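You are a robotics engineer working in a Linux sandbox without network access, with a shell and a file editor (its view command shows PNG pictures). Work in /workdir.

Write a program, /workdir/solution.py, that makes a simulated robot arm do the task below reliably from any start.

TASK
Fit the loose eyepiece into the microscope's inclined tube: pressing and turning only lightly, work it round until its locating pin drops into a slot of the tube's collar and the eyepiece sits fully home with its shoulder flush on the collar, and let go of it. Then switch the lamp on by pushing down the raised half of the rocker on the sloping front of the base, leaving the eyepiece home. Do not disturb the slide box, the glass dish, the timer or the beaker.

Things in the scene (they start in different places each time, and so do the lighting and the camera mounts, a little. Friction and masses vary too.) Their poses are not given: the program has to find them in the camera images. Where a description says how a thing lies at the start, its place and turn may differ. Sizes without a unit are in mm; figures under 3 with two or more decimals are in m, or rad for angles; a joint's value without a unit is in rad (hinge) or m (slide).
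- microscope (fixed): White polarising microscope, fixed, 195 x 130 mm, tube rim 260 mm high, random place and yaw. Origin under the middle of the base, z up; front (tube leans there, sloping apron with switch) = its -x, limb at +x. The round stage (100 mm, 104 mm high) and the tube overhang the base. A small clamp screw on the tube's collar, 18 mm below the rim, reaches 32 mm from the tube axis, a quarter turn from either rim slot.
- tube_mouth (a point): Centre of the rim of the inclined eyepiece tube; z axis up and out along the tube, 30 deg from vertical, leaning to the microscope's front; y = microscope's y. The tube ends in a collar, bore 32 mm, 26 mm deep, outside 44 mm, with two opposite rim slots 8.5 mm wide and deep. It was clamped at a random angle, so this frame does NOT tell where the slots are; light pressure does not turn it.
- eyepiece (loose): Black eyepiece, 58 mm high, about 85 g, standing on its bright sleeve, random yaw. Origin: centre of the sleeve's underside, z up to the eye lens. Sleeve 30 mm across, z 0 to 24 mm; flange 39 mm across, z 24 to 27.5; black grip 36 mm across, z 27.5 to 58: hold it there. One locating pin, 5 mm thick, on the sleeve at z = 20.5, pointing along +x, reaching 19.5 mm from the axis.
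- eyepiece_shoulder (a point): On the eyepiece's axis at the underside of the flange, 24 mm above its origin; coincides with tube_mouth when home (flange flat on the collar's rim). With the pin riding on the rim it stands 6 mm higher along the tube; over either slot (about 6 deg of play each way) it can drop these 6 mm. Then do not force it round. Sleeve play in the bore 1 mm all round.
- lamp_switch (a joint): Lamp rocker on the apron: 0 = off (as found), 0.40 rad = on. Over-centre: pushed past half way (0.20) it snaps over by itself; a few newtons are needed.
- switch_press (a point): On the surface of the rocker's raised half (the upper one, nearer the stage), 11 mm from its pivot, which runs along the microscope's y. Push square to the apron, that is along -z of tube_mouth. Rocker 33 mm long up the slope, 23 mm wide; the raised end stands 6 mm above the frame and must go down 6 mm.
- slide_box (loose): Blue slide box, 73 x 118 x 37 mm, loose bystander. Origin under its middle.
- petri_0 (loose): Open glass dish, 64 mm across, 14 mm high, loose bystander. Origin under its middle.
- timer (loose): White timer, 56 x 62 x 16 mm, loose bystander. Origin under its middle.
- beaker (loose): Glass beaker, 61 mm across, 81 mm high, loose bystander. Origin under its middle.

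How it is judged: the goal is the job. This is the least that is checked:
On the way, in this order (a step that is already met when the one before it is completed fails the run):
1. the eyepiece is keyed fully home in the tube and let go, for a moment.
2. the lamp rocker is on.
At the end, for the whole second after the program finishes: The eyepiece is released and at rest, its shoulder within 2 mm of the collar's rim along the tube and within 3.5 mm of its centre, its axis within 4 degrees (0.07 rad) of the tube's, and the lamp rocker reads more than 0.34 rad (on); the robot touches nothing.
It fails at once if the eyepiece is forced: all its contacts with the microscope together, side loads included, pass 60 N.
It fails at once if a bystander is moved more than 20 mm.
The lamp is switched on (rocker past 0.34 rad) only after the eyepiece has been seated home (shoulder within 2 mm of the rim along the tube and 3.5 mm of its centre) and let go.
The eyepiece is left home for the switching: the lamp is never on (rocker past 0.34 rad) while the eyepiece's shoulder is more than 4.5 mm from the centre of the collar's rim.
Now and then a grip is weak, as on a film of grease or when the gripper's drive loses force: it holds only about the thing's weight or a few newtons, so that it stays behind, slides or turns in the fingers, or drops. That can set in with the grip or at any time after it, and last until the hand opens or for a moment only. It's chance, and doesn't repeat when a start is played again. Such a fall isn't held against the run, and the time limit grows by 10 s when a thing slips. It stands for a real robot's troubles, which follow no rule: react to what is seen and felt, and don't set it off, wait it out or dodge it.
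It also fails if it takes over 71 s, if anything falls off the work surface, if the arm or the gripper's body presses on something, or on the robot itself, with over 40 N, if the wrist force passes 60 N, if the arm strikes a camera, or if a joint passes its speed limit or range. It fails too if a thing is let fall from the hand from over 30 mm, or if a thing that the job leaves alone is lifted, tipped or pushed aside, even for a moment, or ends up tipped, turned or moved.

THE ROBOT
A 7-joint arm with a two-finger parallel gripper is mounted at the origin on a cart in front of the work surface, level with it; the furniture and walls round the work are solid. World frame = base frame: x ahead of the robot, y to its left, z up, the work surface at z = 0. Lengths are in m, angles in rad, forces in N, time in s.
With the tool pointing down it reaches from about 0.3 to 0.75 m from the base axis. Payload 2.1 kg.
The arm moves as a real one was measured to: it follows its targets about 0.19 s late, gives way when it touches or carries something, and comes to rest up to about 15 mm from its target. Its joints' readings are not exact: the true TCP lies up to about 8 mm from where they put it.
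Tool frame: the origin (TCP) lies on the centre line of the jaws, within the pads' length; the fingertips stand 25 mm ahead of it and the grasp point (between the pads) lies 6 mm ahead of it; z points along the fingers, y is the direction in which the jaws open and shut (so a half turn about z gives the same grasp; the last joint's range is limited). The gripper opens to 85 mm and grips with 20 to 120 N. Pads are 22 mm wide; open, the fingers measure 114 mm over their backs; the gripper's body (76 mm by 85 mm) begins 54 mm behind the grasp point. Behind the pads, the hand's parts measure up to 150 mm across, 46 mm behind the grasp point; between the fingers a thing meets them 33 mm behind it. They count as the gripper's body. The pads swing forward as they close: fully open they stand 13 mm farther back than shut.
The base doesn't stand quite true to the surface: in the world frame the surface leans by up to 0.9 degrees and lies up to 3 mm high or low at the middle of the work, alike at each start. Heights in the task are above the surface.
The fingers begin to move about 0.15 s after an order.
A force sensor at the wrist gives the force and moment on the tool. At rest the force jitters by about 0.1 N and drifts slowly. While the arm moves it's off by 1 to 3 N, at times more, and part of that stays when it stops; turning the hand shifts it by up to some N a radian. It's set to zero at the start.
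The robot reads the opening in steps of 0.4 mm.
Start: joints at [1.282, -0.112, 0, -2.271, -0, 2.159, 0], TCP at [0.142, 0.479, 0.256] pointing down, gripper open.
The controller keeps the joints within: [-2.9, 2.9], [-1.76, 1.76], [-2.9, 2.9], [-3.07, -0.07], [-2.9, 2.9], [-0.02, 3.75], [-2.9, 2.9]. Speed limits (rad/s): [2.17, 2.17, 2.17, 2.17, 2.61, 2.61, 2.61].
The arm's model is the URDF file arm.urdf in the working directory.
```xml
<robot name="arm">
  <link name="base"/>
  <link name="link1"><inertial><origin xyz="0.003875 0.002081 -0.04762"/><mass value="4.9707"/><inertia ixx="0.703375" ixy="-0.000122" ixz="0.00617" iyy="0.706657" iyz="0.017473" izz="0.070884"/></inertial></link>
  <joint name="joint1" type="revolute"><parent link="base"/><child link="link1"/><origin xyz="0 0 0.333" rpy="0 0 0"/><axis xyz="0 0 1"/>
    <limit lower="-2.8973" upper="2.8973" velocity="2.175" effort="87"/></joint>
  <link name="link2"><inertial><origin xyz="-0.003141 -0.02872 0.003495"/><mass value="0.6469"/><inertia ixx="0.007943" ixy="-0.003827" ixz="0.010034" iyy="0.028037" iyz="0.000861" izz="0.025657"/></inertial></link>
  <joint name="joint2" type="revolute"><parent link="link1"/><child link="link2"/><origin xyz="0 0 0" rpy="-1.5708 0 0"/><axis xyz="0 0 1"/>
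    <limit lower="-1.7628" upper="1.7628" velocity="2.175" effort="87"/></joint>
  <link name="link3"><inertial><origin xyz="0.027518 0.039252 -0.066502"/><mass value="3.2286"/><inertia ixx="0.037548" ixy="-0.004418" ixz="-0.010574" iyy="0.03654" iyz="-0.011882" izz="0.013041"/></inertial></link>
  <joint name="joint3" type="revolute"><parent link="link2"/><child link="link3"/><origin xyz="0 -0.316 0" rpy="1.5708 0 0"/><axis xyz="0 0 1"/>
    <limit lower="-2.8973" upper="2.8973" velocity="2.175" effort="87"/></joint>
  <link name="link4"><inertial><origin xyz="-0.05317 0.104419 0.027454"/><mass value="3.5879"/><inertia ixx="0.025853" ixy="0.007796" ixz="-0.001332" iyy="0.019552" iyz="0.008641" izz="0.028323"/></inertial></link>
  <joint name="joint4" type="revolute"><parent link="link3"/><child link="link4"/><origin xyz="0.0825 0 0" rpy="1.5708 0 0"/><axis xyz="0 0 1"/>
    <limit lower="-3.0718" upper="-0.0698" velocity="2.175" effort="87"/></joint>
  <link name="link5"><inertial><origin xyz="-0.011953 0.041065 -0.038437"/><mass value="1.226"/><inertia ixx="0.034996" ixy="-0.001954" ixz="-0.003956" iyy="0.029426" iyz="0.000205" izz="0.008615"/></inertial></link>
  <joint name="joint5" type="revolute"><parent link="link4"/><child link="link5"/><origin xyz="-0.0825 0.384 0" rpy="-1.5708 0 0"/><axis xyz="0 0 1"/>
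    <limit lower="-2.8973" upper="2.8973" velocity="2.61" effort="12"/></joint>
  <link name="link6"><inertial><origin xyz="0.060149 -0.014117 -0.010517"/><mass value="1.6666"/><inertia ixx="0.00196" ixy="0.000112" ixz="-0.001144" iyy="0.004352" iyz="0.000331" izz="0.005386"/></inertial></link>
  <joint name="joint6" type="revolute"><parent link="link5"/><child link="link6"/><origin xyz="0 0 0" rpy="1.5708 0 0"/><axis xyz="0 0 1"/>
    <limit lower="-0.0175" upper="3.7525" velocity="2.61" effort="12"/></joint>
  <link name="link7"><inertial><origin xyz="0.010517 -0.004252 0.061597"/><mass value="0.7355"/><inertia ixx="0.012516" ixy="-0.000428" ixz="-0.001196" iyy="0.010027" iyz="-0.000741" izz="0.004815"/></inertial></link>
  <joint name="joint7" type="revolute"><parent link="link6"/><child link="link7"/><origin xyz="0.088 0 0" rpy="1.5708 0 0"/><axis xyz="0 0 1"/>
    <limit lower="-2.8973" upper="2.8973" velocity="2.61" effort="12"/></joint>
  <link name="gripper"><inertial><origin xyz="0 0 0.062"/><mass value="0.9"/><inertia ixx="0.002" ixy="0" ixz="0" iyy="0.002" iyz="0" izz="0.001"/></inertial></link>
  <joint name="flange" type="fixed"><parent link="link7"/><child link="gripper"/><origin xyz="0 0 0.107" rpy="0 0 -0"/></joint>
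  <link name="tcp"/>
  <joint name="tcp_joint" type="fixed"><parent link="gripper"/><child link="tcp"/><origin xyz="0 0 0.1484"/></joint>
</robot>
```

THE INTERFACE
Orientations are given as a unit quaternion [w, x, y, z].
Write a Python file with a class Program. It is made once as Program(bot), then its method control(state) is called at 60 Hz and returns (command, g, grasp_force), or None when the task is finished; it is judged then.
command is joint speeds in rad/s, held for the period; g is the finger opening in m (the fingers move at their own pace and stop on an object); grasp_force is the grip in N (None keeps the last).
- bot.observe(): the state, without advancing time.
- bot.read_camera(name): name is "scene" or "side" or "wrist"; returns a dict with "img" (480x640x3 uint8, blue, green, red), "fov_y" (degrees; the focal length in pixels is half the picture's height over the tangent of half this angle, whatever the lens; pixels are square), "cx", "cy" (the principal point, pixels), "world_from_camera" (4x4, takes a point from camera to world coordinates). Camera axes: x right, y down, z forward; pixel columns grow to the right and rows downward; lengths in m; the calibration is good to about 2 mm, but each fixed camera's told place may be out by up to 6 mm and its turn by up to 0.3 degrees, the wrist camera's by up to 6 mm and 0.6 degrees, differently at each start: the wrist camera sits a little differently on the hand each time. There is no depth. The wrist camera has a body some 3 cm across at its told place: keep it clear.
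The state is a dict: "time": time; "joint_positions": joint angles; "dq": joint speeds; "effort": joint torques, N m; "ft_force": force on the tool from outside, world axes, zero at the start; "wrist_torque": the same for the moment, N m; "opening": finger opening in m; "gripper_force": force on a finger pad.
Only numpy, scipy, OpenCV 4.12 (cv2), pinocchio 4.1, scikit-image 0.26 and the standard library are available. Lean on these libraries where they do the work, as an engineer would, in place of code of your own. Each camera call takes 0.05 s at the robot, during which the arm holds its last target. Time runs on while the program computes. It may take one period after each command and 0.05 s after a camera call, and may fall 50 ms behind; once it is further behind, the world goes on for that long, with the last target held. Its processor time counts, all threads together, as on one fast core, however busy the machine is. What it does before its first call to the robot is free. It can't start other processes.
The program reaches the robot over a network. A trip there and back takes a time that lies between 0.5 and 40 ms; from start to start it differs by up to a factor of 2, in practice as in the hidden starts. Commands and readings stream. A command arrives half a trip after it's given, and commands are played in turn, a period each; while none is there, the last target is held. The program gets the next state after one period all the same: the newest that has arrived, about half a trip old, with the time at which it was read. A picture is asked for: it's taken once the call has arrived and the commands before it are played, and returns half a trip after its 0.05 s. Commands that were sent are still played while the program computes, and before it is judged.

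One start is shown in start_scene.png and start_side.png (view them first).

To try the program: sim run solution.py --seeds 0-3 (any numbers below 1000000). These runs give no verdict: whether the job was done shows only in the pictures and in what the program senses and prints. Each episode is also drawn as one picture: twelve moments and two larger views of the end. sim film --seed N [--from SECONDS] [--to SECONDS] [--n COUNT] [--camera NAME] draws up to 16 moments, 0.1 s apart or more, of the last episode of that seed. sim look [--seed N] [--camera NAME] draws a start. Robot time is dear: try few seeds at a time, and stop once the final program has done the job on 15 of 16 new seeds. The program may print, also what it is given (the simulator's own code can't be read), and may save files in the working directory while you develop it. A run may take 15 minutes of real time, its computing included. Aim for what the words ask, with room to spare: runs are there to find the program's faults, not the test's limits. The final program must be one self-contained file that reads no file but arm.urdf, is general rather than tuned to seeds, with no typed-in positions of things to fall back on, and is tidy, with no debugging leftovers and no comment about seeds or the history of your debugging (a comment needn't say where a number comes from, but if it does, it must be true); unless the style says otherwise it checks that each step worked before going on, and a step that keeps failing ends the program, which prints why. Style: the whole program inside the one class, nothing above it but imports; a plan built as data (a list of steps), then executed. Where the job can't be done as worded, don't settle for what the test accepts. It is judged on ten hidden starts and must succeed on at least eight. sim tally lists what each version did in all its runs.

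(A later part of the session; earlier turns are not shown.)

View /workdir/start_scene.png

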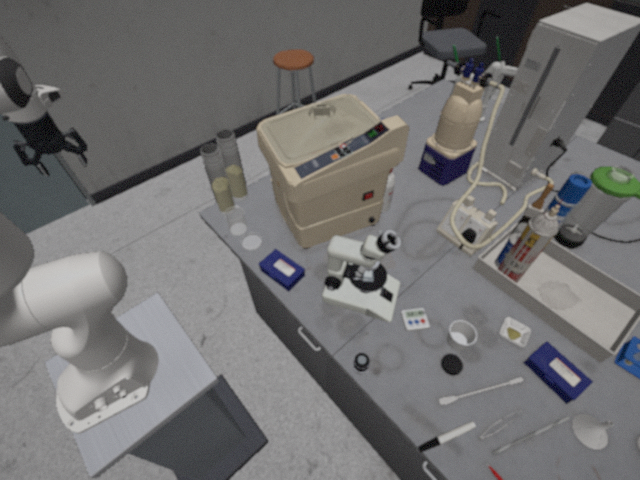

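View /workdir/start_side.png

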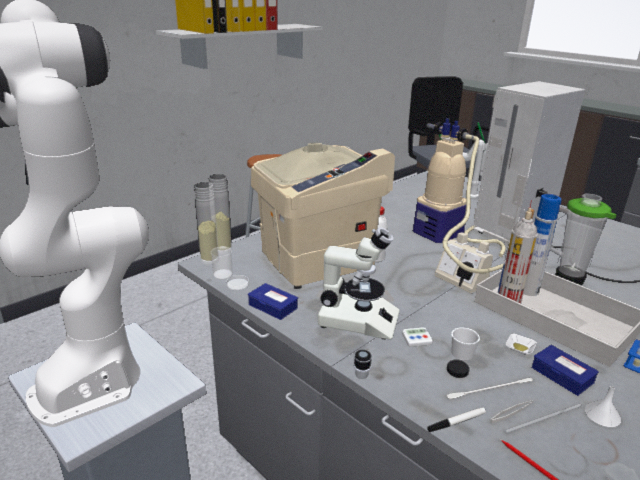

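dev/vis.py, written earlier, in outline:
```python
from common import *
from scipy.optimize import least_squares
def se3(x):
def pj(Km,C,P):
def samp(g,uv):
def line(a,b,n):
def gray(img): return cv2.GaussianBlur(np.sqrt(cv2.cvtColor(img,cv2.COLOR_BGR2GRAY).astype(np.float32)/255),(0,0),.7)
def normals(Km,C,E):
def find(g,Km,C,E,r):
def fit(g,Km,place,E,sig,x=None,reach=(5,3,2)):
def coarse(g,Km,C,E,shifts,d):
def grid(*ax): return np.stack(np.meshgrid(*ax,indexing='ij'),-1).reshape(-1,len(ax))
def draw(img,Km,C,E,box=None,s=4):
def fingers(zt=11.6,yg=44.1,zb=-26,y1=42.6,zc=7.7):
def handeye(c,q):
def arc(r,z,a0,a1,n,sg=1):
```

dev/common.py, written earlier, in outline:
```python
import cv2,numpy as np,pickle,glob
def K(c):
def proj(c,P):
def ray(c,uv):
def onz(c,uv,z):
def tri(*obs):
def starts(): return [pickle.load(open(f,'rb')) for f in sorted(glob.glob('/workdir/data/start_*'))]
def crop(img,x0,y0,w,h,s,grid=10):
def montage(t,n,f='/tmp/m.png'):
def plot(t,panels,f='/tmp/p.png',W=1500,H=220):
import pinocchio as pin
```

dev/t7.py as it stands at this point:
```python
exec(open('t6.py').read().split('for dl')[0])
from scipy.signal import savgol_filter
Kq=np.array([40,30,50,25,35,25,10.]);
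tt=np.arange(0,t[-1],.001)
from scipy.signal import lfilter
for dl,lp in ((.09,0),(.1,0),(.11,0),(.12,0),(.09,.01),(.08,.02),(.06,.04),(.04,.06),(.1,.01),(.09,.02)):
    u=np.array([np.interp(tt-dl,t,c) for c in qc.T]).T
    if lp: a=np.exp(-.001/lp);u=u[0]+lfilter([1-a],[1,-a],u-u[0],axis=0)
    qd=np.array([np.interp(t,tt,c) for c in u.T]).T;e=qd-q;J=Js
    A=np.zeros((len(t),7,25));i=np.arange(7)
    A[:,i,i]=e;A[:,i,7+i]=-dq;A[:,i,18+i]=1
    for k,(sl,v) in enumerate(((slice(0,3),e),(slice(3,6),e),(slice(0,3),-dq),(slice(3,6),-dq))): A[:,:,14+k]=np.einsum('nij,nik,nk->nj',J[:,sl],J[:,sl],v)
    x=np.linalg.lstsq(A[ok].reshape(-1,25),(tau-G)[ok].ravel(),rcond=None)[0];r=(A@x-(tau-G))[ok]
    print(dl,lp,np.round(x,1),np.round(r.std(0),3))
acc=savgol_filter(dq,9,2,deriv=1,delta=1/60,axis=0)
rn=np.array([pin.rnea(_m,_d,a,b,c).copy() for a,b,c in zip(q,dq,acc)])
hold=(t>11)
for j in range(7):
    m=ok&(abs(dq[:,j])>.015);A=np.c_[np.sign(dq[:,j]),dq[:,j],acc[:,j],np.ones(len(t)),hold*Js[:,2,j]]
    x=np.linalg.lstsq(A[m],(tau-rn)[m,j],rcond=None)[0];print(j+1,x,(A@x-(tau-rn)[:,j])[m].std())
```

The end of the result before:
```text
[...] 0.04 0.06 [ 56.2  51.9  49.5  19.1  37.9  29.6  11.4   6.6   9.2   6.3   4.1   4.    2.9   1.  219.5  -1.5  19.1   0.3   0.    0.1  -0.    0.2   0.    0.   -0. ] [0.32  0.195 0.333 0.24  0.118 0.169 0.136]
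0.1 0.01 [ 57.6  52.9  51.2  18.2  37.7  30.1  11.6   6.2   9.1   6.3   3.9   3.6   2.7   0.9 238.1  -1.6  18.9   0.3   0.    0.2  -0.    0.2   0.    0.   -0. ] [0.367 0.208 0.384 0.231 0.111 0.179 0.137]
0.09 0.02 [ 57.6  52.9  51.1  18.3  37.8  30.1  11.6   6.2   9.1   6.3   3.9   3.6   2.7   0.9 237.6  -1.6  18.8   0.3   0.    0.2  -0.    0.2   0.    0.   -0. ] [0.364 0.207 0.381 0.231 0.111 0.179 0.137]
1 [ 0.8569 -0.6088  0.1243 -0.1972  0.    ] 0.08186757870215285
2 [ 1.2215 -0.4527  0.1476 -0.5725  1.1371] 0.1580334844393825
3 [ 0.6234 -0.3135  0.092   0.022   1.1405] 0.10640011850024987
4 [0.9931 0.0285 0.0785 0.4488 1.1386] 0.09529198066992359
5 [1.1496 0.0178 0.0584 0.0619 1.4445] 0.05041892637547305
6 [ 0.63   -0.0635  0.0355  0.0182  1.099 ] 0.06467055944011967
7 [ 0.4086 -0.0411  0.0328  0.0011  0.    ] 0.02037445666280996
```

```bash
cd /workdir/dev; sed -i 's/e=qd-q;J=Js$/e=qd-q;J=Js.copy();J[:,:3]+=np.array([pin.skew(R[:,2]*.1484) for R in Rs])@J[:,3:]/' t7.py; python3 t7.py | head -11
```

```text
noise [0.0017 0.0094 0.0019 0.0009 0.0006 0.0074 0.0011] [0.     0.     0.     0.     0.     0.0002 0.    ] [0.0377 0.1395 0.0388 0.0664 0.0119 0.0275 0.0106]
0.09 0 [ 40.1  29.3  49.5  26.   34.9  24.5   9.7   5.2   7.6   6.4   6.1   3.8   2.4   1.2 375.   13.9  36.6   1.9   0.2   0.4   0.2  -0.   -0.   -0.   -0.1] [0.072 0.061 0.075 0.054 0.03  0.034 0.042]
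0.1 0 [ 40.2  28.7  50.8  25.9  34.6  24.5   9.8   4.8   7.5   6.2   5.9   3.4   2.2   1.2 400.4  14.9  35.5   1.9   0.2   0.5   0.2  -0.1  -0.   -0.1  -0.1] [0.071 0.065 0.06  0.041 0.023 0.031 0.032]
0.11 0 [ 40.3  28.2  51.5  25.8  34.2  24.3   9.8   4.4   7.4   5.9   5.7   3.    1.9   1.1 421.4  15.8  33.5   1.8   0.2   0.5   0.2  -0.1  -0.   -0.1  -0.1] [0.094 0.102 0.092 0.056 0.046 0.048 0.032]
0.12 0 [ 40.5  27.8  51.8  25.6  33.9  24.1   9.7   4.    7.3   5.5   5.5   2.6   1.6   1.  438.3  16.3  30.8   1.7   0.3   0.6   0.2  -0.2  -0.   -0.1  -0.1] [0.13  0.151 0.145 0.085 0.072 0.07  0.041]
0.09 0.01 [ 40.2  28.8  50.7  26.   34.6  24.5   9.8   4.8   7.5   6.2   6.    3.5   2.2   1.2 398.2  14.8  35.4   1.9   0.2   0.4   0.2  -0.1  -0.   -0.1  -0.1] [0.069 0.062 0.059 0.04  0.022 0.03  0.032]
0.08 0.02 [ 40.2  28.9  50.6  26.   34.7  24.5   9.8   4.8   7.5   6.2   5.9   3.5   2.2   1.2 395.9  14.7  35.2   1.9   0.2   0.4   0.2  -0.1  -0.   -0.1  -0.1] [0.069 0.061 0.059 0.04  0.021 0.029 0.033]
0.06 0.04 [ 40.2  29.4  50.   26.1  34.8  24.5   9.7   4.8   7.5   6.    5.9   3.5   2.2   1.2 385.6  14.3  34.1   1.8   0.2   0.4   0.2  -0.   -0.   -0.1  -0.1] [0.07  0.06  0.066 0.044 0.024 0.031 0.038]
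0.04 0.06 [ 40.3  30.3  49.   26.2  35.1  24.5   9.6   4.8   7.5   5.8   5.8   3.5   2.2   1.1 367.3  13.4  32.3   1.7   0.2   0.3   0.2   0.   -0.   -0.   -0.1] [0.083 0.071 0.09  0.059 0.04  0.045 0.047]
0.1 0.01 [ 40.3  28.2  51.5  25.8  34.3  24.3   9.8   4.4   7.4   5.9   5.7   3.1   1.9   1.1 419.9  15.7  33.6   1.8   0.2   0.5   0.2  -0.1  -0.   -0.1  -0.1] [0.091 0.099 0.089 0.054 0.044 0.046 0.031]
0.09 0.02 [ 40.3  28.3  51.4  25.9  34.3  24.4   9.8   4.4   7.4   5.9   5.7   3.1   1.9   1.1 417.8  15.6  33.3   1.8   0.2   0.5   0.2  -0.1  -0.   -0.1  -0.1] [0.087 0.095 0.083 0.052 0.041 0.043 0.031]
```

```bash
cd /workdir/dev; cat > plant.py <<'E'
import os;os.environ['OPENBLAS_NUM_THREADS']='1'
from vis import *
from common import _m,_d
from collections import deque
fid=_m.getFrameId('tcp');gid=_m.getFrameId('gripper')
Kq=np.diag([40,30,50,25,35,25,10.]);Dq=np.diag([4.6,7.2,6,5.8,3.5,2.2,1.2]);Kx=np.array([400]*3+[15]*3);Dx=np.array([37]*3+[2]*3);FR=np.array([.8,1.15,.62,.98,1.15,.62,.4])
def KD(q):
    J=pin.computeFrameJacobian(_m,_d,q,gid,pin.LOCAL_WORLD_ALIGNED);return Kq+J.T*Kx@J,Dq+J.T*Dx@J
def mass(q):
    M=pin.crba(_m,_d,q);return np.triu(M)+np.triu(M,1).T+.08*np.eye(7)
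Rz=lambda a:se3([0,0,0,0,0,a]);Ry=lambda a:se3([0,0,0,0,a,0]);Tr=lambda *p:se3([*p,0,0,0])
G=Tr(0,0,.046)@Ry(np.radians(35))@se3([0,0,0,0,np.pi,0])@Tr(0,0,-.012);Gi=np.linalg.inv(G)
def ik(T,q,n=2):
    for i in range(n):
        C=fk(q);e=np.r_[T[:3,3]-C[:3,3],pin.log3(T[:3,:3]@C[:3,:3].T)];J=pin.computeFrameJacobian(_m,_d,q,fid,pin.LOCAL_WORLD_ALIGNED)
        dq=J.T@np.linalg.solve(J@J.T+1e-6*np.eye(6),e);q=q+dq*min(1,.3/(abs(dq).max()+1e-12))
    return q
def scenario(seed):
    r=np.random.default_rng(seed);Tm=Tr(r.uniform(.5,.6),r.uniform(-.26,-.19),.26)@Rz(r.uniform(1.65,2.4))@Ry(-np.pi/6);g0=r.uniform(0,1.2)
    P=lambda p,g:Tm@Tr(*p)@Rz(g)@G;Q=[ik(P((0,0,.1),g0-.5),np.array([-.4,.3,0,-1.7,0,2,0]),50)];tags=[0];cur=np.array([0,0,.1,g0-.5])
    def go(x,T,tag,hold=0,ht=0):
        nonlocal cur;x=np.array(x);n=int(T*60)
        for i in range(1,n+1):
            u=i/n;y=cur+(x-cur)*(3*u*u-2*u**3);Q.append(ik(P(y[:3],y[3]),Q[-1]));tags.append(tag)
        for i in range(int(hold*60)): Q.append(Q[-1]);tags.append(ht if i>=hold*60-8 else 0)
        cur=x
    go([0,0,.03,g0],1.5,0,.4);d=r.normal(0,.005,2);go([*d,.005,g0],1,0,.6,1);d+=r.normal(0,.001,2);go([*d,.004,g0],.4,0,.6,2);go([*d,-.016,g0],2,3);go([*d,-.016,g0+.7],2,4)
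    return dict(Q=np.array(Q),tags=np.array(tags),Tm=Tm,f=FR*r.uniform(.8,1.2,7),b=r.normal(0,1,7)*[.15,.4,.1,.3,.06,.05,.02],dl=r.integers(4,7))
def run(S,p):
    Q=S['Q'];q=Q[0].copy();v=np.zeros(7);u=q.copy();uf=q.copy();buf=deque([u]*S['dl']);I=np.zeros(7);out=[];W=np.zeros(3)
    kap,v0,e0,ki,kp,pred,kx,kd=p
    for k in range(len(Q)):
        R=lambda i:Q[max(i,0)];ref=Q[k];vr=(ref-R(k-1))*60;ar=(ref-2*R(k-2)+R(k-4))*900
        K,D=KD(q);M=mass(q)
        e=R(k-6)-q;ed=(R(k-6)-R(k-7))*60-(v+np.random.default_rng(k).normal(0,.001,7));ep=e+pred*ed
        J=pin.computeFrameJacobian(_m,_d,q,fid,pin.LOCAL_WORLD_ALIGNED);J=J[:3]-pin.skew((fk(q)@Gi)[:3,3]-fk(q)[:3,3])@J[3:]
        I+=(ki*K@np.clip(ep,-.01,.01)+kx*450*J.T@np.clip(J@ep,-.002,.002))/60
        tau=D@vr+M@ar+kap*FR*np.tanh(vr/v0+ep/e0)+I+kd*D@ed
        un=ref+kp*e+np.linalg.solve(K,tau);u=u+np.clip(un-u,-.033,.033);buf.append(u);ua=buf.popleft()
        h=1/120;A=M+h*D;Ai=np.linalg.inv(A);dg=np.diag(Ai)
        for s in range(2):
            uf+=(ua-uf)*.35
            vf=Ai@(M@v+h*(K@(uf-q)+S['b']));lam=np.zeros(7) if k==0 else lam;vf=vf+Ai@lam
            for it in range(4):
                for j in range(7):
                    n=min(max(lam[j]-vf[j]/dg[j],-h*S['f'][j]),h*S['f'][j]);vf+=Ai[j]*(n-lam[j]);lam[j]=n
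            v=vf;q=q+h*v
        A,B=fk(q)@Gi,fk(R(k-5))@Gi;out.append(np.r_[S['Tm'][:3,:3].T@(A-B)[:3,3]*1e3,np.degrees(pin.log3(B[:3,:3].T@A[:3,:3]))])
    return np.array(out)
SS=[scenario(i) for i in range(8)]
def stats(p):
    r=[]
    for S in SS:
        o=run(S,p);l=np.linalg.norm(o[:,:2],axis=1);t=S['tags'];r.append([l[t==1].max(),l[t==2].max(),l[t==3].max(),l[t==4].max(),abs(o[t==4,2]).max(),np.linalg.norm(o[t>0,3:],axis=1).max()])
    return np.array(r)
def cost(lp): return (np.minimum(stats(np.exp(lp)),20).mean(0)*[1,1.5,1,.5,.5,.3]).sum()
if __name__=='__main__':
    from multiprocessing import Pool
    mu=np.log([.8,.005,.002,2,.3,.08,1,.1]);sg=np.array([.2,.7,.7,.6,.8,.6,1,1]);rng=np.random.default_rng(0)
    with Pool(4) as P:
        for it in range(10):
            X=mu+sg*rng.normal(size=(32,8));c=np.array(P.map(cost,X));b=X[np.argsort(c)[:7]];sg=.5*sg+.5*np.sqrt(((b-mu)**2).mean(0));mu=b.mean(0);print(np.sort(c)[:3],np.exp(mu),flush=True)
    print(stats(np.exp(mu)));o=run(SS[1],np.exp(mu));plot(np.arange(len(o))/60,{'p':o[:,:3],'r':o[:,3:]})
E
time python3 plant.py
```

```text
[2.711  2.8223 2.8585] [0.8747 0.0032 0.0015 1.388  0.1925 0.1063 0.9166 0.1548]
[2.222  2.6269 2.6453] [0.9326 0.0038 0.0008 2.1031 0.2187 0.126  0.5374 0.0748]
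[2.1115 2.1875 2.2626] [0.964  0.003  0.0004 1.8701 0.2252 0.1234 0.8731 0.0669]
[1.9513 2.0961 2.1256] [0.9444 0.0021 0.0003 1.7503 0.2336 0.102  0.6287 0.059 ]
[1.851  1.8562 1.8683] [0.9459 0.0011 0.0002 2.3636 0.262  0.1    0.5503 0.0975]
[1.7406 1.7735 1.8091] [0.984  0.0008 0.0001 1.9962 0.2829 0.1003 0.4904 0.1411]
[1.6948 1.7638 1.7996] [0.9623 0.0005 0.0001 1.9267 0.3253 0.0905 0.6193 0.1435]
[1.7039 1.7475 1.7703] [0.9461 0.0003 0.0001 2.206  0.2663 0.0961 0.5842 0.1717]
[1.6956 1.6984 1.7556] [0.9367 0.0003 0.0001 2.7482 0.2344 0.0943 0.7781 0.2171]
[1.7148 1.7419 1.747 ] [0.9449 0.0002 0.0001 2.9479 0.2146 0.0953 0.8196 0.157 ]
[[0.0642 0.1293 0.3908 0.7681 0.3049 0.3216]
 [0.0571 0.1149 0.4452 0.7653 0.6536 0.2429]
 [0.1422 0.0919 0.144  0.4014 0.6397 0.3427]
 [0.176  0.0784 0.4067 0.8929 0.5095 0.3231]
 [0.0824 0.2255 0.5514 0.8216 0.4224 0.2452]
 [0.2444 0.197  0.7586 0.8512 0.8156 0.3661]
 [0.2563 0.4193 0.9623 1.4923 1.3158 0.4753]
 [0.1953 0.2143 0.3165 1.0131 0.2453 0.3277]]

real	2m31.900s
user	9m5.040s
sys	0m0.203s
```

```bash
cd /workdir/dev; cat >> vis.py <<'E'
Rz=lambda a:se3([0,0,0,0,0,a]);Ry=lambda a:se3([0,0,0,0,a,0]);Tr=lambda *p:se3([*p,0,0,0])
def mv(T,E): return np.c_[E[:,:3]@T[:3,:3].T+T[:3,3],E[:,3:]@T[:3,:3].T]
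def az(C): e=np.linalg.inv(C)[:3,3];return np.degrees(np.arctan2(e[1],e[0]))
def load(n):
    A=pickle.load(open(f'/workdir/data/{n}.pkl','rb'))['pics'];A=[c for c in A if c['name']=='wrist'];X=handeye(A[0],A[0]['q'])
    for c in A: c['world_from_camera']=c['world_from_camera']@X
    return A[1:]
def rect(a,b,z=0):
    c=[(a,b,z),(a,-b,z),(-a,-b,z),(-a,b,z),(a,b,z)];return np.vstack([line(.9*np.array(p)+.1*np.array(q),.1*np.array(p)+.9*np.array(q),12) for p,q in zip(c,c[1:])])
E
cat > t8.py <<'E'
from vis import *
A=load('ex1');B=load('ex2');print([c['tag'] for c in B])
I=[A[i] for i in (2,3,4,5,6)]+[B[i] for i in (5,8,10,11)]
M0=Tr(.5865,-.2723,.2545)@Rz(np.radians(95));Tm=Ry(-np.pi/6)
def model(s,C,col=True):
    Tk=Tr(s[0]*1e-3,0,s[1]*1e-3)@Tm;Ts=Tr(s[4]*1e-3,0,s[5]*1e-3);a=az(C)
    parts=[mv(Tk,rect(s[2],s[3])*[1,1,1,-1,-1,-1]*[1,1,1,1,1,1]),mv(Ts,arc(s[6],0,110,250,30,-1))]
    parts[0][:,3:]*=SG
    if col: parts.append(mv(Tm,collar(C@Tm)))
    return parts
SG=-1
s=np.array([-23,-226,19.5,14,32,-156,50.]);out=[]
for it in range(3):
  O=[];out=[]
  for k,c in enumerate(I):
    C=np.linalg.inv(c['world_from_camera'])@M0;g=gray(c['img']);Km=K(c);col=k not in(3,4);parts=model(s,C,col);a=np.arange(-14,14.1,1)*1e-3
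    tg=[]
    for E in parts:
        sh,sc=coarse(g,Km,C,E,grid(a,a,[-.005,0,.005]),2.5);pl=lambda x:se3(x)@C
        v,q,r=fit(g,Km,lambda x:Tr(*x[:3])@C@se3([0,0,0,*x[3:]]),E,[.01]*3+[.002]*3,np.r_[sh,0,0,0]);Cv=Tr(*v[:3])@C@se3([0,0,0,*v[3:]])
        uv,n,off,ok=find(g,Km,Cv,E,2);tg.append((uv+n*off[:,None],n,ok&(q>.45)))
    O.append((C,Km,col,[np.concatenate(z) for z in zip(*tg)]))
  def f(v):
    R=[]
    for p,(C,Km,col,(tg,n,ok)) in zip(v[7:].reshape(-1,6),O):
        E=np.vstack(model(v[:7],C,col));r=((pj(Km,C@se3(p),E[:,:3])-tg)*n).sum(1)[ok];R+=[np.arcsinh(r)*.5,p/([.005]*3+[.01]*3)]
    return np.concatenate(R+[[(v[5]+156)*1]])
  v=least_squares(f,np.r_[s,np.zeros(6*len(O))],x_scale='jac',max_nfev=40).x;s=v[:7];print(s)
for c,p,(C,Km,col,(tg,n,ok)) in zip(I,v[7:].reshape(-1,6),O):
    E=np.vstack(model(s,C,col));r=((pj(Km,C@se3(p),E[:,:3])-tg)*n).sum(1);print(c['tag'],p[:3]*1e3,np.degrees(p[3:]),[(z.sum(),round(np.median(abs(y[z])),2)) for y,z in zip(np.split(r,[48,78]),np.split(ok,[48,78])) if z.sum()])
    out.append(draw(c['img'],Km,C@se3(p),E,(130,0,340,340),2))
montage(out,3)
G=lambda im:(255*(im/255.)**.6).astype(np.uint8)
montage([crop(G(B[i]['img']),280,y,180,230,4) for i,y in((1,100),(3,200),(8,200))],3,'/tmp/m2.png')
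E
python3 t8.py
```

View /tmp/m.png

View /tmp/m2.png

```text
['e1', 'e2', 'e3', 'close', 'lift', 'hover', 'cone', 'cone', 'near', 'in', 'open', 'open']
[ -19.5098 -229.6956   20.5306   15.0066   40.0498 -158.5813   50.4884]
[ -19.4236 -229.6518   20.5462   15.0053   40.1413 -158.5648   50.5405]
[ -19.4316 -229.7147   20.5527   15.0063   40.1229 -158.5775   50.5274]
pre_w [-1.1274  0.4057  1.3758] [ 1.7776  0.5074 -0.3181] [(np.int64(48), np.float64(0.24)), (np.int64(30), np.float64(0.23)), (np.int64(122), np.float64(0.12))]
pre2_w [-1.081   0.5565  1.5231] [ 1.8549  0.4972 -0.4098] [(np.int64(48), np.float64(0.25)), (np.int64(29), np.float64(0.14)), (np.int64(112), np.float64(0.14))]
pre3_w [-1.3642  0.6001  1.2596] [ 1.76    0.3845 -0.3555] [(np.int64(48), np.float64(0.35)), (np.int64(30), np.float64(0.53)), (np.int64(130), np.float64(0.14))]
sw_w [ 0.4235 -1.5019 -3.8582] [ 1.0245 -0.6354 -0.6803] [(np.int64(48), np.float64(0.22)), (np.int64(30), np.float64(0.45))]
sw2_w [ 2.8137 -2.3152 -1.8157] [ 0.9625 -0.7974 -0.5258] [(np.int64(48), np.float64(0.36)), (np.int64(20), np.float64(0.5))]
hover [ 0.1417 -0.5838  4.0611] [ 1.1421 -0.1511 -0.27  ] [(np.int64(46), np.float64(0.23)), (np.int64(27), np.float64(0.3)), (np.int64(104), np.float64(0.11))]
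near [ 0.4686 -0.7817  4.1154] [ 1.1108 -0.1615 -0.3326] [(np.int64(41), np.float64(0.28)), (np.int64(28), np.float64(0.26)), (np.int64(73), np.float64(0.12))]
open [ 0.563  -1.291   4.0035] [ 1.0763 -0.1063 -0.3317] [(np.int64(38), np.float64(0.29)), (np.int64(29), np.float64(0.25)), (np.int64(101), np.float64(0.11))]
open [ 0.1744 -0.3427  3.8371] [ 1.0916 -0.1951 -0.2694] [(np.int64(42), np.float64(0.22)), (np.int64(29), np.float64(0.32)), (np.int64(103), np.float64(0.12))]
```

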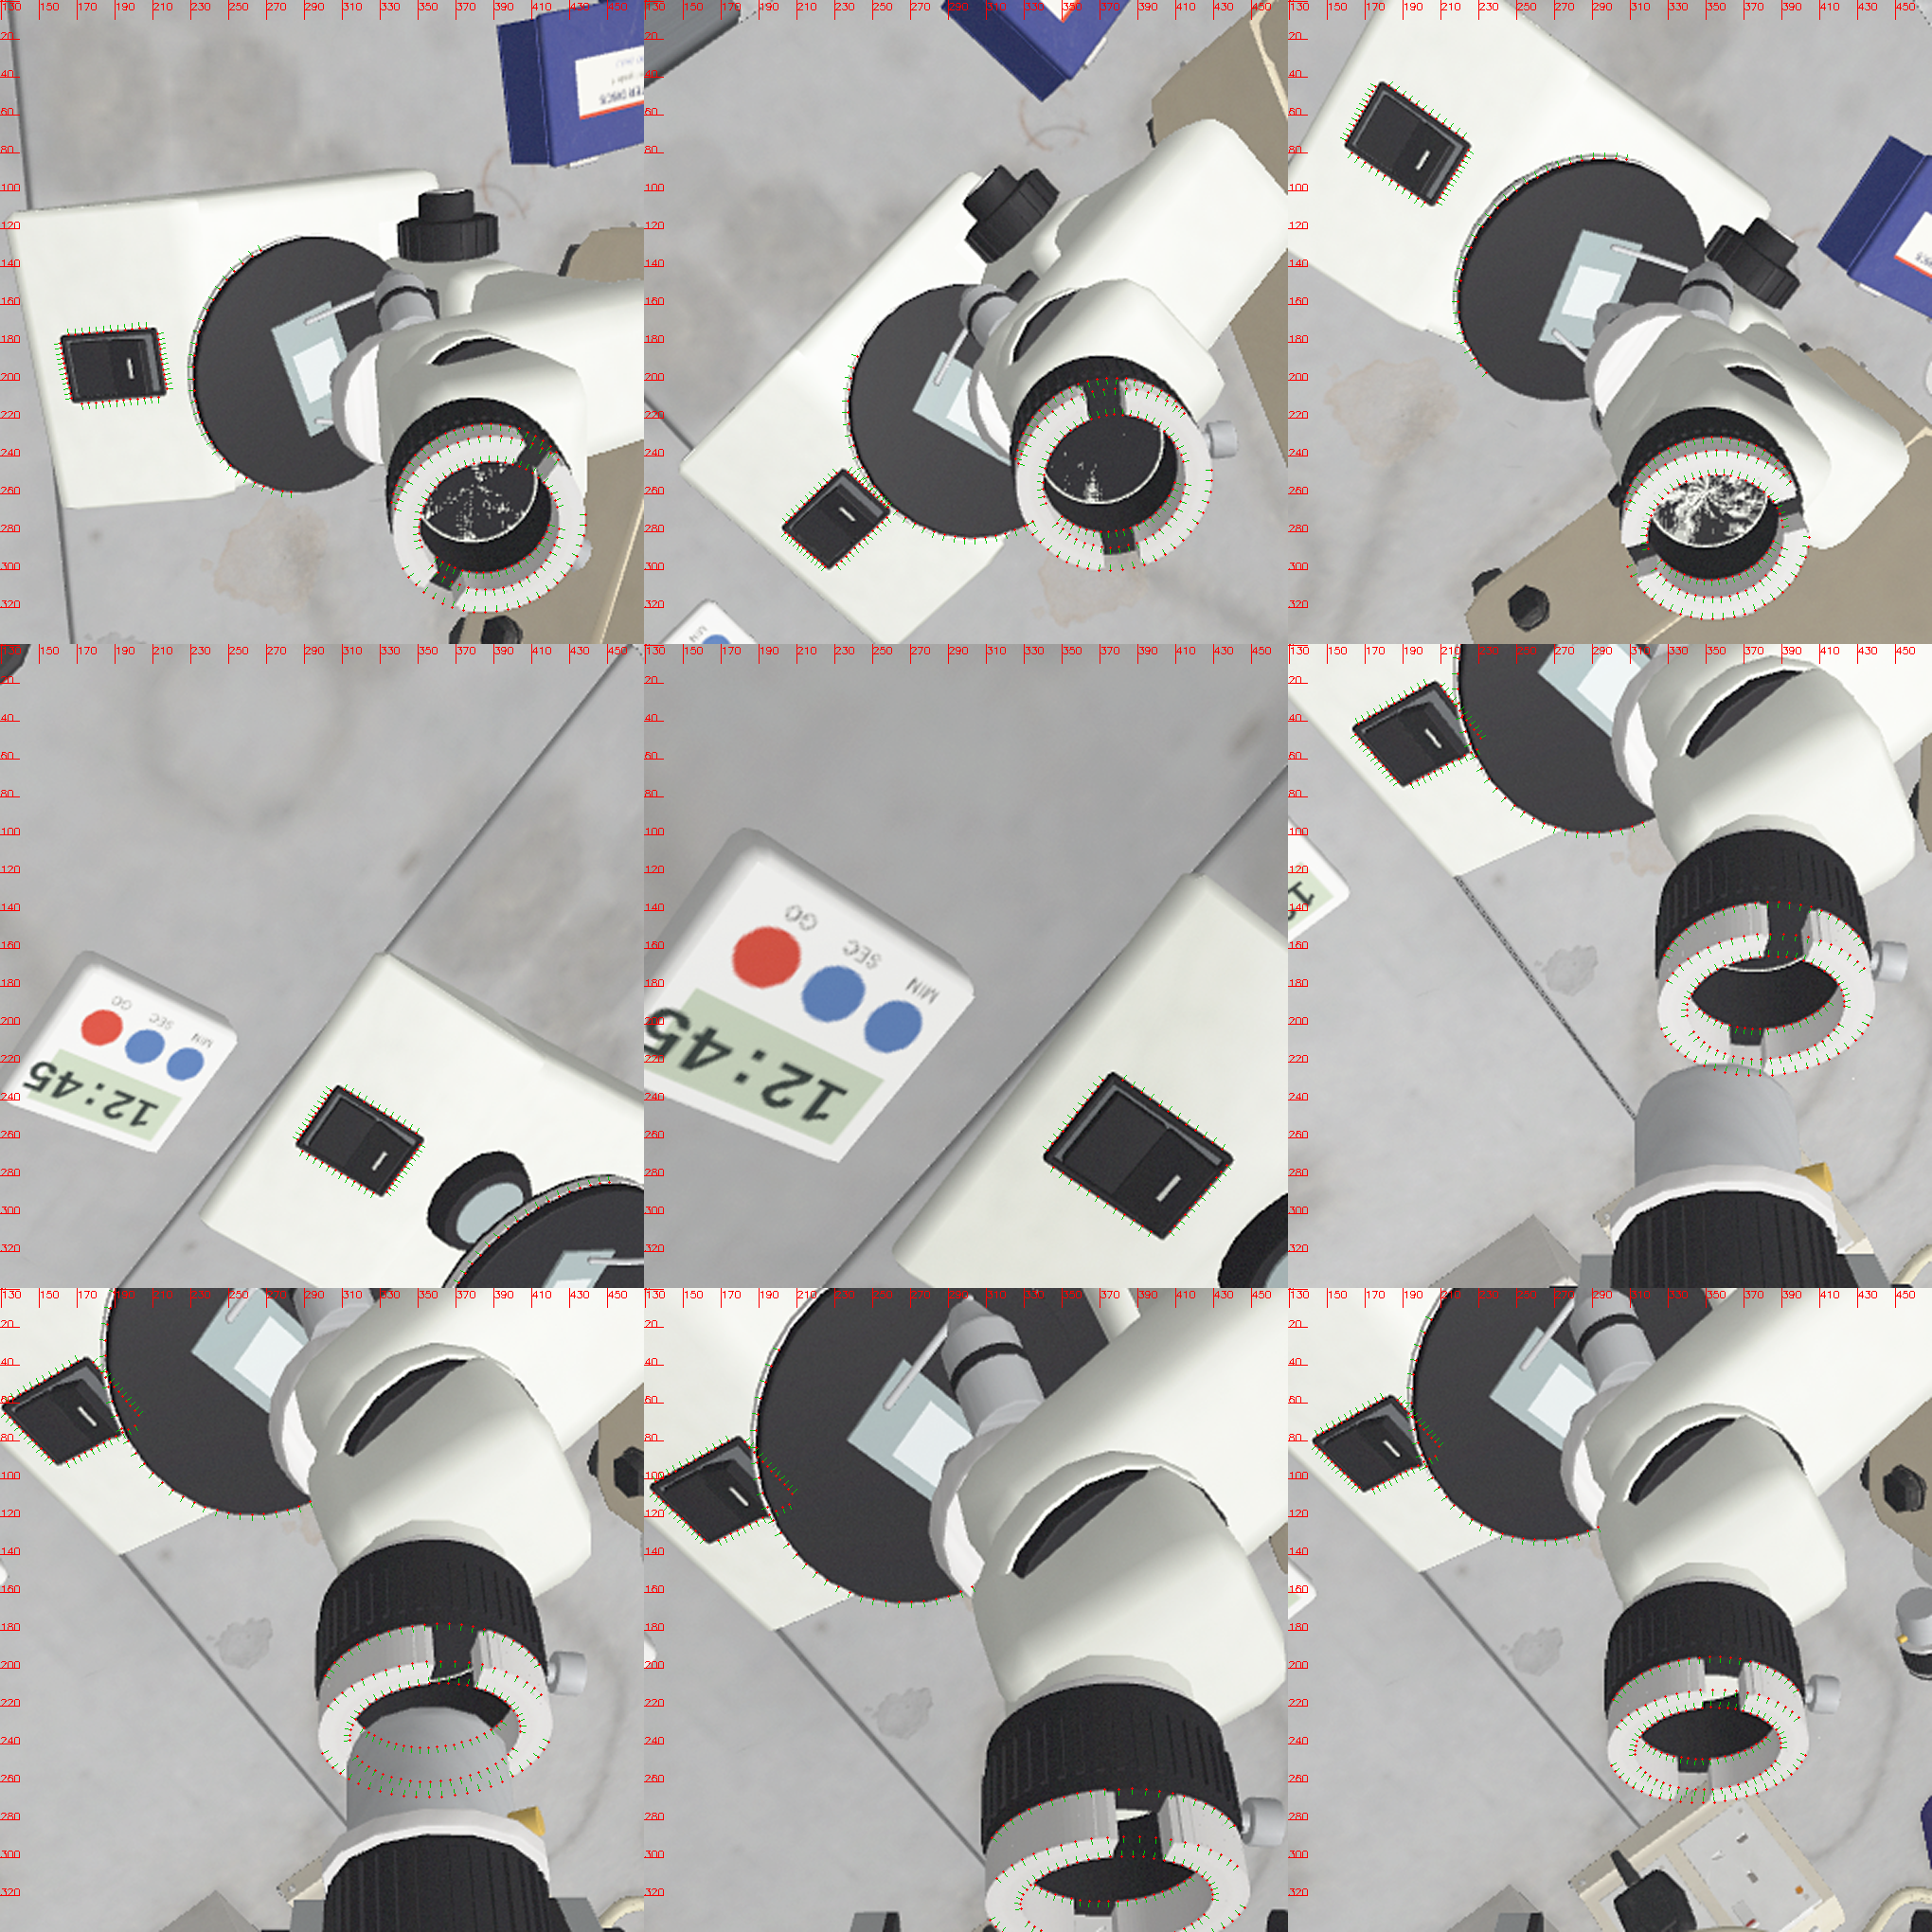

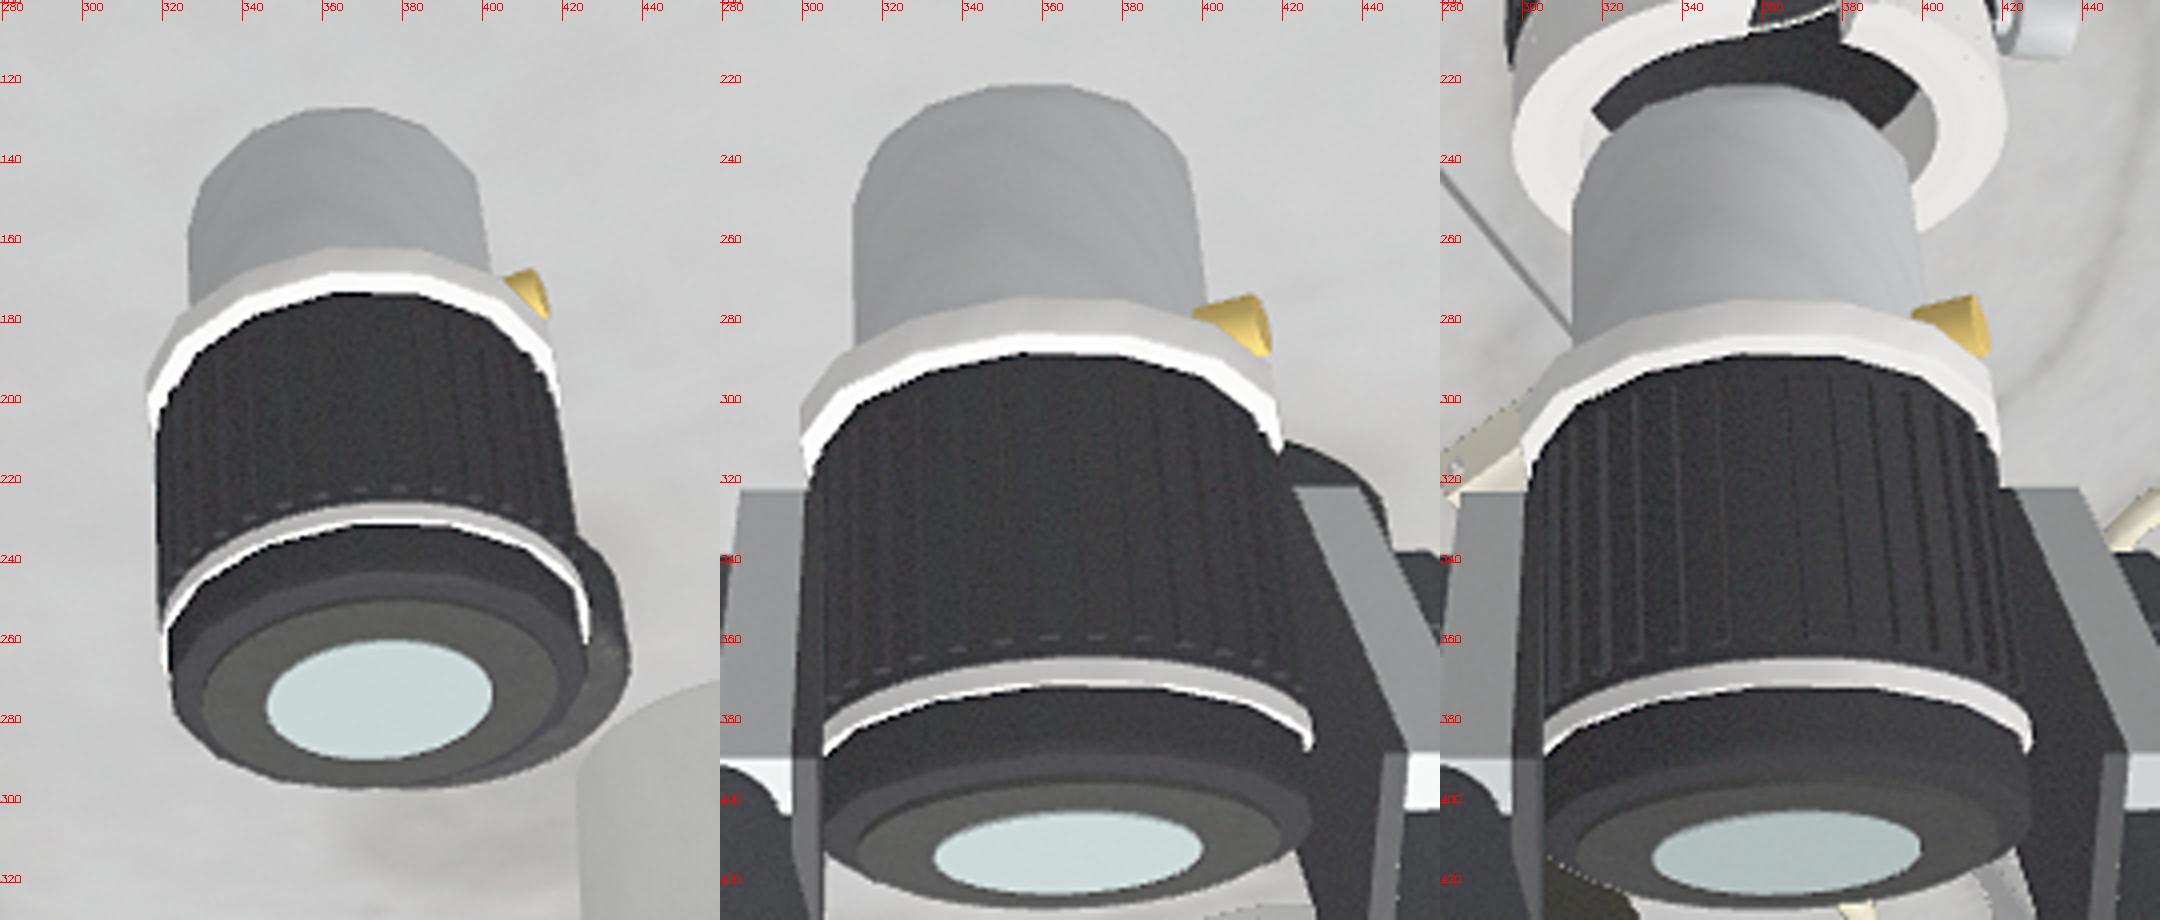

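```bash
cd /workdir/dev; cat > t9.py <<'E'
from vis import *
A=load('ex1');B=load('ex2')
I=[B[i] for i in (0,1,2,3,4,5,6,7,8)]+A[-2:]
Gp=Tr(0,0,.046)@Ry(np.radians(35))@se3([0,0,0,0,np.pi,0])@Tr(0,0,-.012)
def model(s,C):
    a=az(C);return [arc(9.5,58,0,350,36,1),arc(s[0],s[1],a-70,a+70,24,1),arc(s[2],s[3],a-70,a+70,24,-1),arc(s[4],27.5,a-70,a+70,24,-1)]
s=np.array([18.2,48.5,17.5,50.5,17.8])
P0=[Tr(.5118,-.502,.002) if c['tag'][0]=='e' else fk(c['q'])@np.linalg.inv(Gp) for c in I]
for it in range(4):
  O=[];out=[]
  for c,M0 in zip(I,P0):
    C=np.linalg.inv(c['world_from_camera'])@M0;g=gray(c['img']);Km=K(c);E=np.vstack(model(s,C));a=np.arange(-10,10.1,.7)*1e-3
    sh,sc=coarse(g,Km,C,E,grid(a,a,[-.005,0,.005]),1.5);pl=lambda x:Tr(*x[:3])@C@se3([0,0,0,*x[3:],0])
    v,q,r=fit(g,Km,pl,E,[.01]*3+[.02]*2,np.r_[sh,0,0]);uv,n,off,ok=find(g,Km,pl(v),E,3)
    O.append((pl(v),C,Km,uv+n*off[:,None],n,ok))
  def f(v):
    R=[]
    for p,(Cv,C,Km,tg,n,ok) in zip(v[5:].reshape(-1,5),O):
        E=np.vstack(model(v[:5],C));r=((pj(Km,Cv@se3([*p,0]),E[:,:3])-tg)*n).sum(1)[ok];R+=[np.arcsinh(r)]
    return np.concatenate(R)
  v=least_squares(f,np.r_[s,np.zeros(5*len(O))],x_scale='jac',max_nfev=40).x;s=v[:5];print(s)
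for c,M0,p,(Cv,C,Km,tg,n,ok) in zip(I,P0,v[5:].reshape(-1,5),O):
    Cv=Cv@se3([*p,0]);E=np.vstack(model(s,C));r=((pj(Km,Cv,E[:,:3])-tg)*n).sum(1);D=np.linalg.inv(C)@Cv
    im=c['img'].astype(np.float32);yel=(np.minimum(im[...,2],im[...,1]*1.25)-im[...,0])/(im.sum(2)/3+20)
    v,u=np.nonzero(yel>.45);
    print(c['tag'],D[:3,3]*1e3,np.degrees(pin.log3(D[:3,:3])),ok.sum(),np.median(abs(r[ok])).round(2),len(u))
    out.append(draw(c['img'],Km,Cv,E,None,3))
montage(out,4)
im=B[3]['img'];print(im[276:288:2,402:418:3].reshape(-1,3).tolist());print(B[6]['img'][100,500],B[6]['img'][280,412])
E
python3 t9.py
```

View /tmp/m.png

```text
[18.1309 50.3502 17.4548 51.9548 17.4269]
[18.3247 50.7788 17.6762 52.4672 17.6683]
[18.3088 50.7913 17.6723 52.4828 17.6789]
[18.3075 50.7828 17.6717 52.4737 17.6806]
e1 [2.2884 2.1217 0.6148] [-0.1491  0.2215 -0.0001] 108 0.12 510
e2 [2.8947 2.0999 0.4566] [-0.194  0.091  0.   ] 108 0.11 377
e3 [2.9888 1.8773 0.0906] [-0.3322  0.0059  0.0001] 108 0.14 228
close [-0.2673  0.2106  1.3569] [ 0.2568 -0.0312  0.    ] 108 0.17 228
lift [-0.3518  0.2886  2.065 ] [ 0.3235 -0.0188 -0.    ] 108 0.18 3108
hover [-0.446   0.3649  1.3454] [ 0.3913  0.0024 -0.0001] 108 0.15 949
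cone [-0.3644  0.2676  1.3936] [ 0.264  -0.0222  0.    ] 108 0.16 5200
cone [-0.6325  0.3244  1.3728] [ 0.3397  0.0791 -0.    ] 108 0.15 164
near [-0.4457  0.4031  1.3537] [ 0.3897  0.0075 -0.0001] 108 0.15 841
e2_w [-1.9282 -0.4104 -0.1301] [-0.4032  1.781   0.0016] 108 0.18 6
e3_w [-1.2738 -0.2703  0.4931] [-0.3341  1.2633 -0.005 ] 107 0.17 34
[[34, 94, 121], [42, 99, 126], [46, 104, 130], [49, 106, 132], [53, 117, 146], [179, 178, 179], [49, 105, 134], [50, 108, 134], [48, 108, 134], [55, 117, 145], [51, 116, 147], [184, 182, 181], [80, 123, 145], [55, 127, 159], [61, 134, 166], [63, 139, 174], [53, 120, 149], [153, 167, 172], [161, 162, 163], [125, 143, 153], [68, 157, 198], [72, 161, 202], [70, 162, 202], [121, 152, 165], [165, 167, 168], [164, 164, 165], [106, 153, 174], [77, 181, 225], [85, 200, 239], [61, 123, 155], [172, 172, 174], [166, 170, 170], [166, 165, 166], [98, 179, 220], [87, 203, 242], [60, 123, 156]]
[132 156 169] [ 56 120 147]
```

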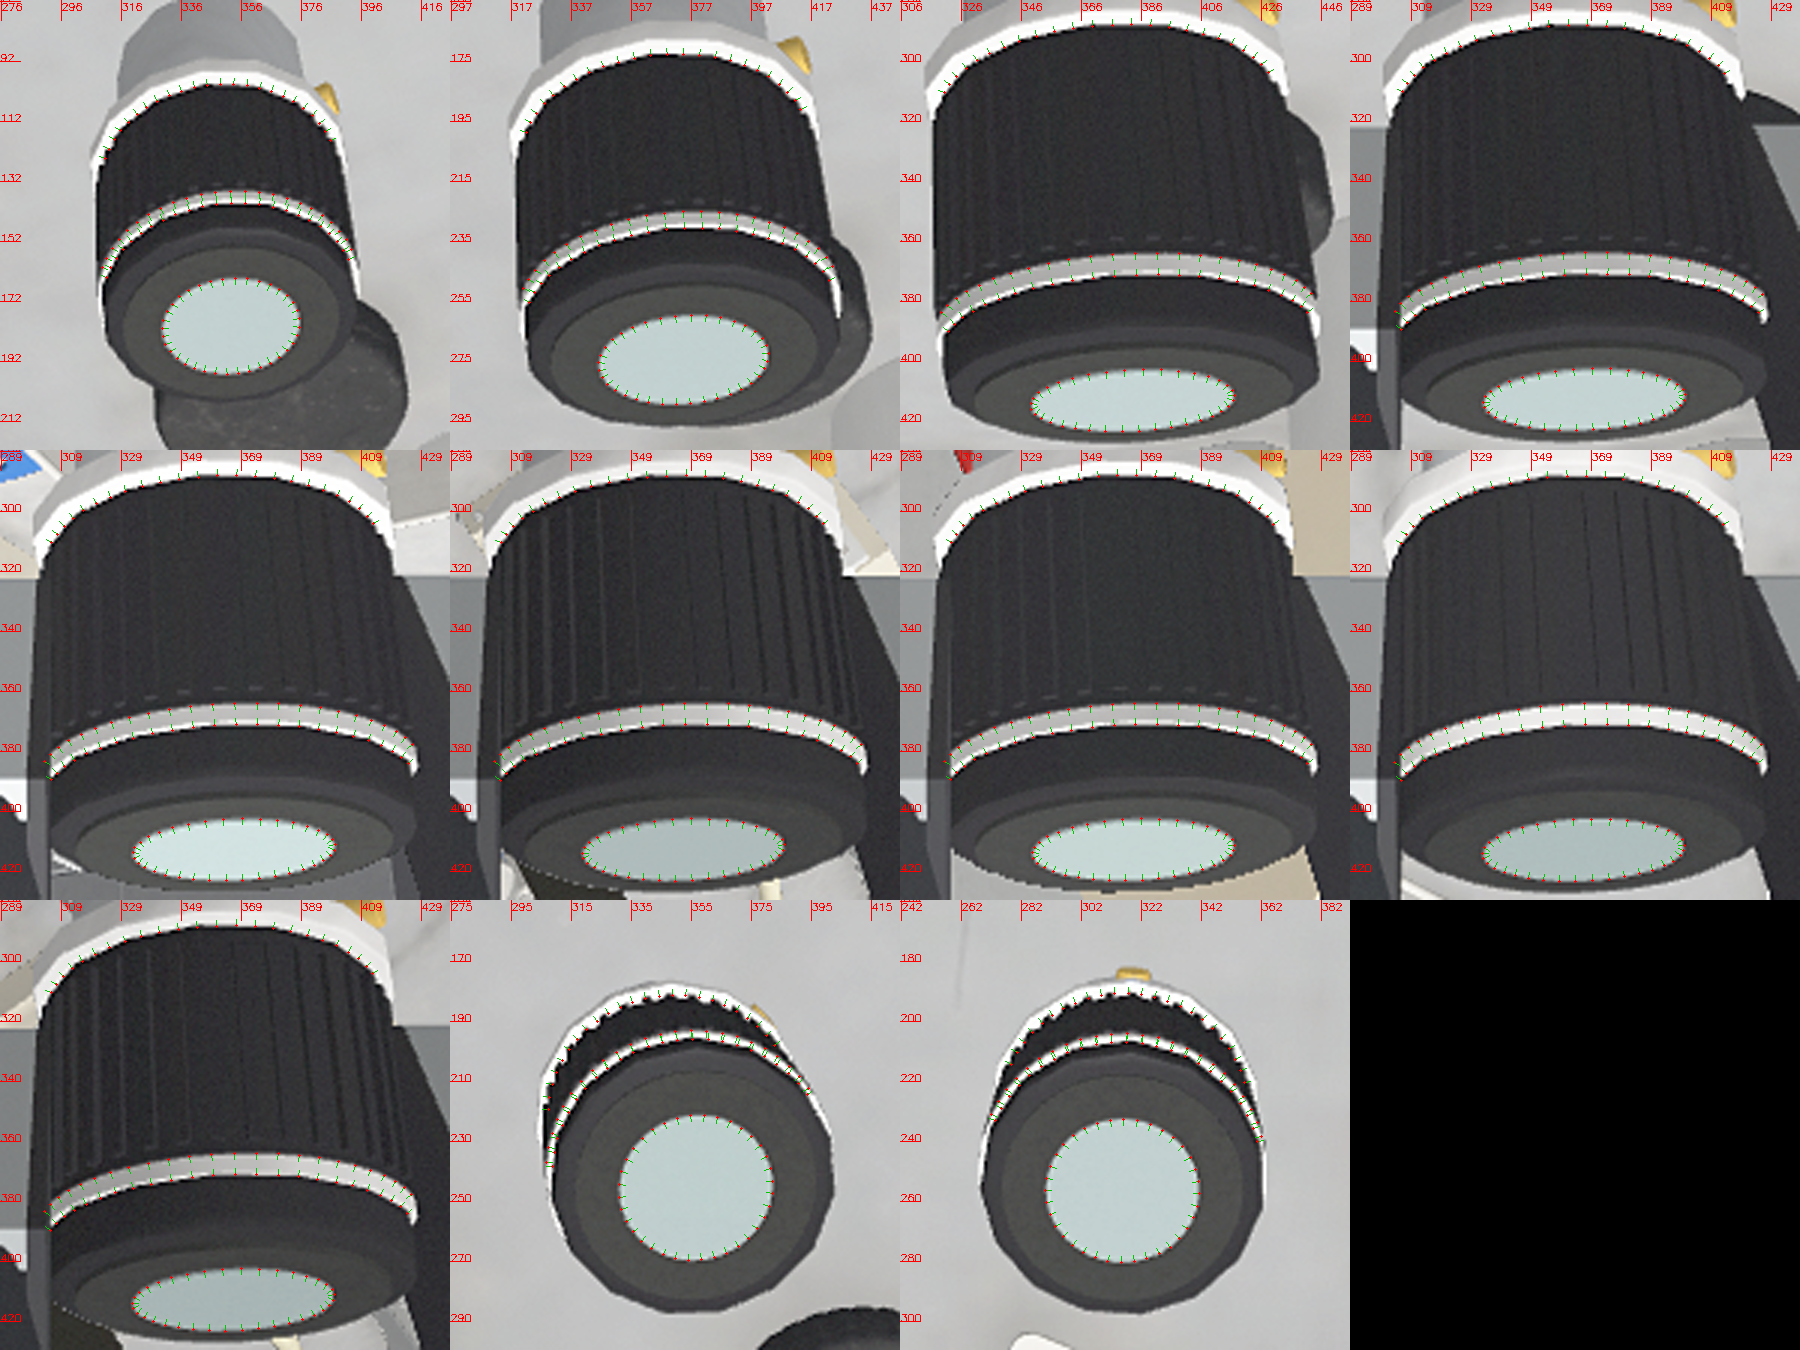

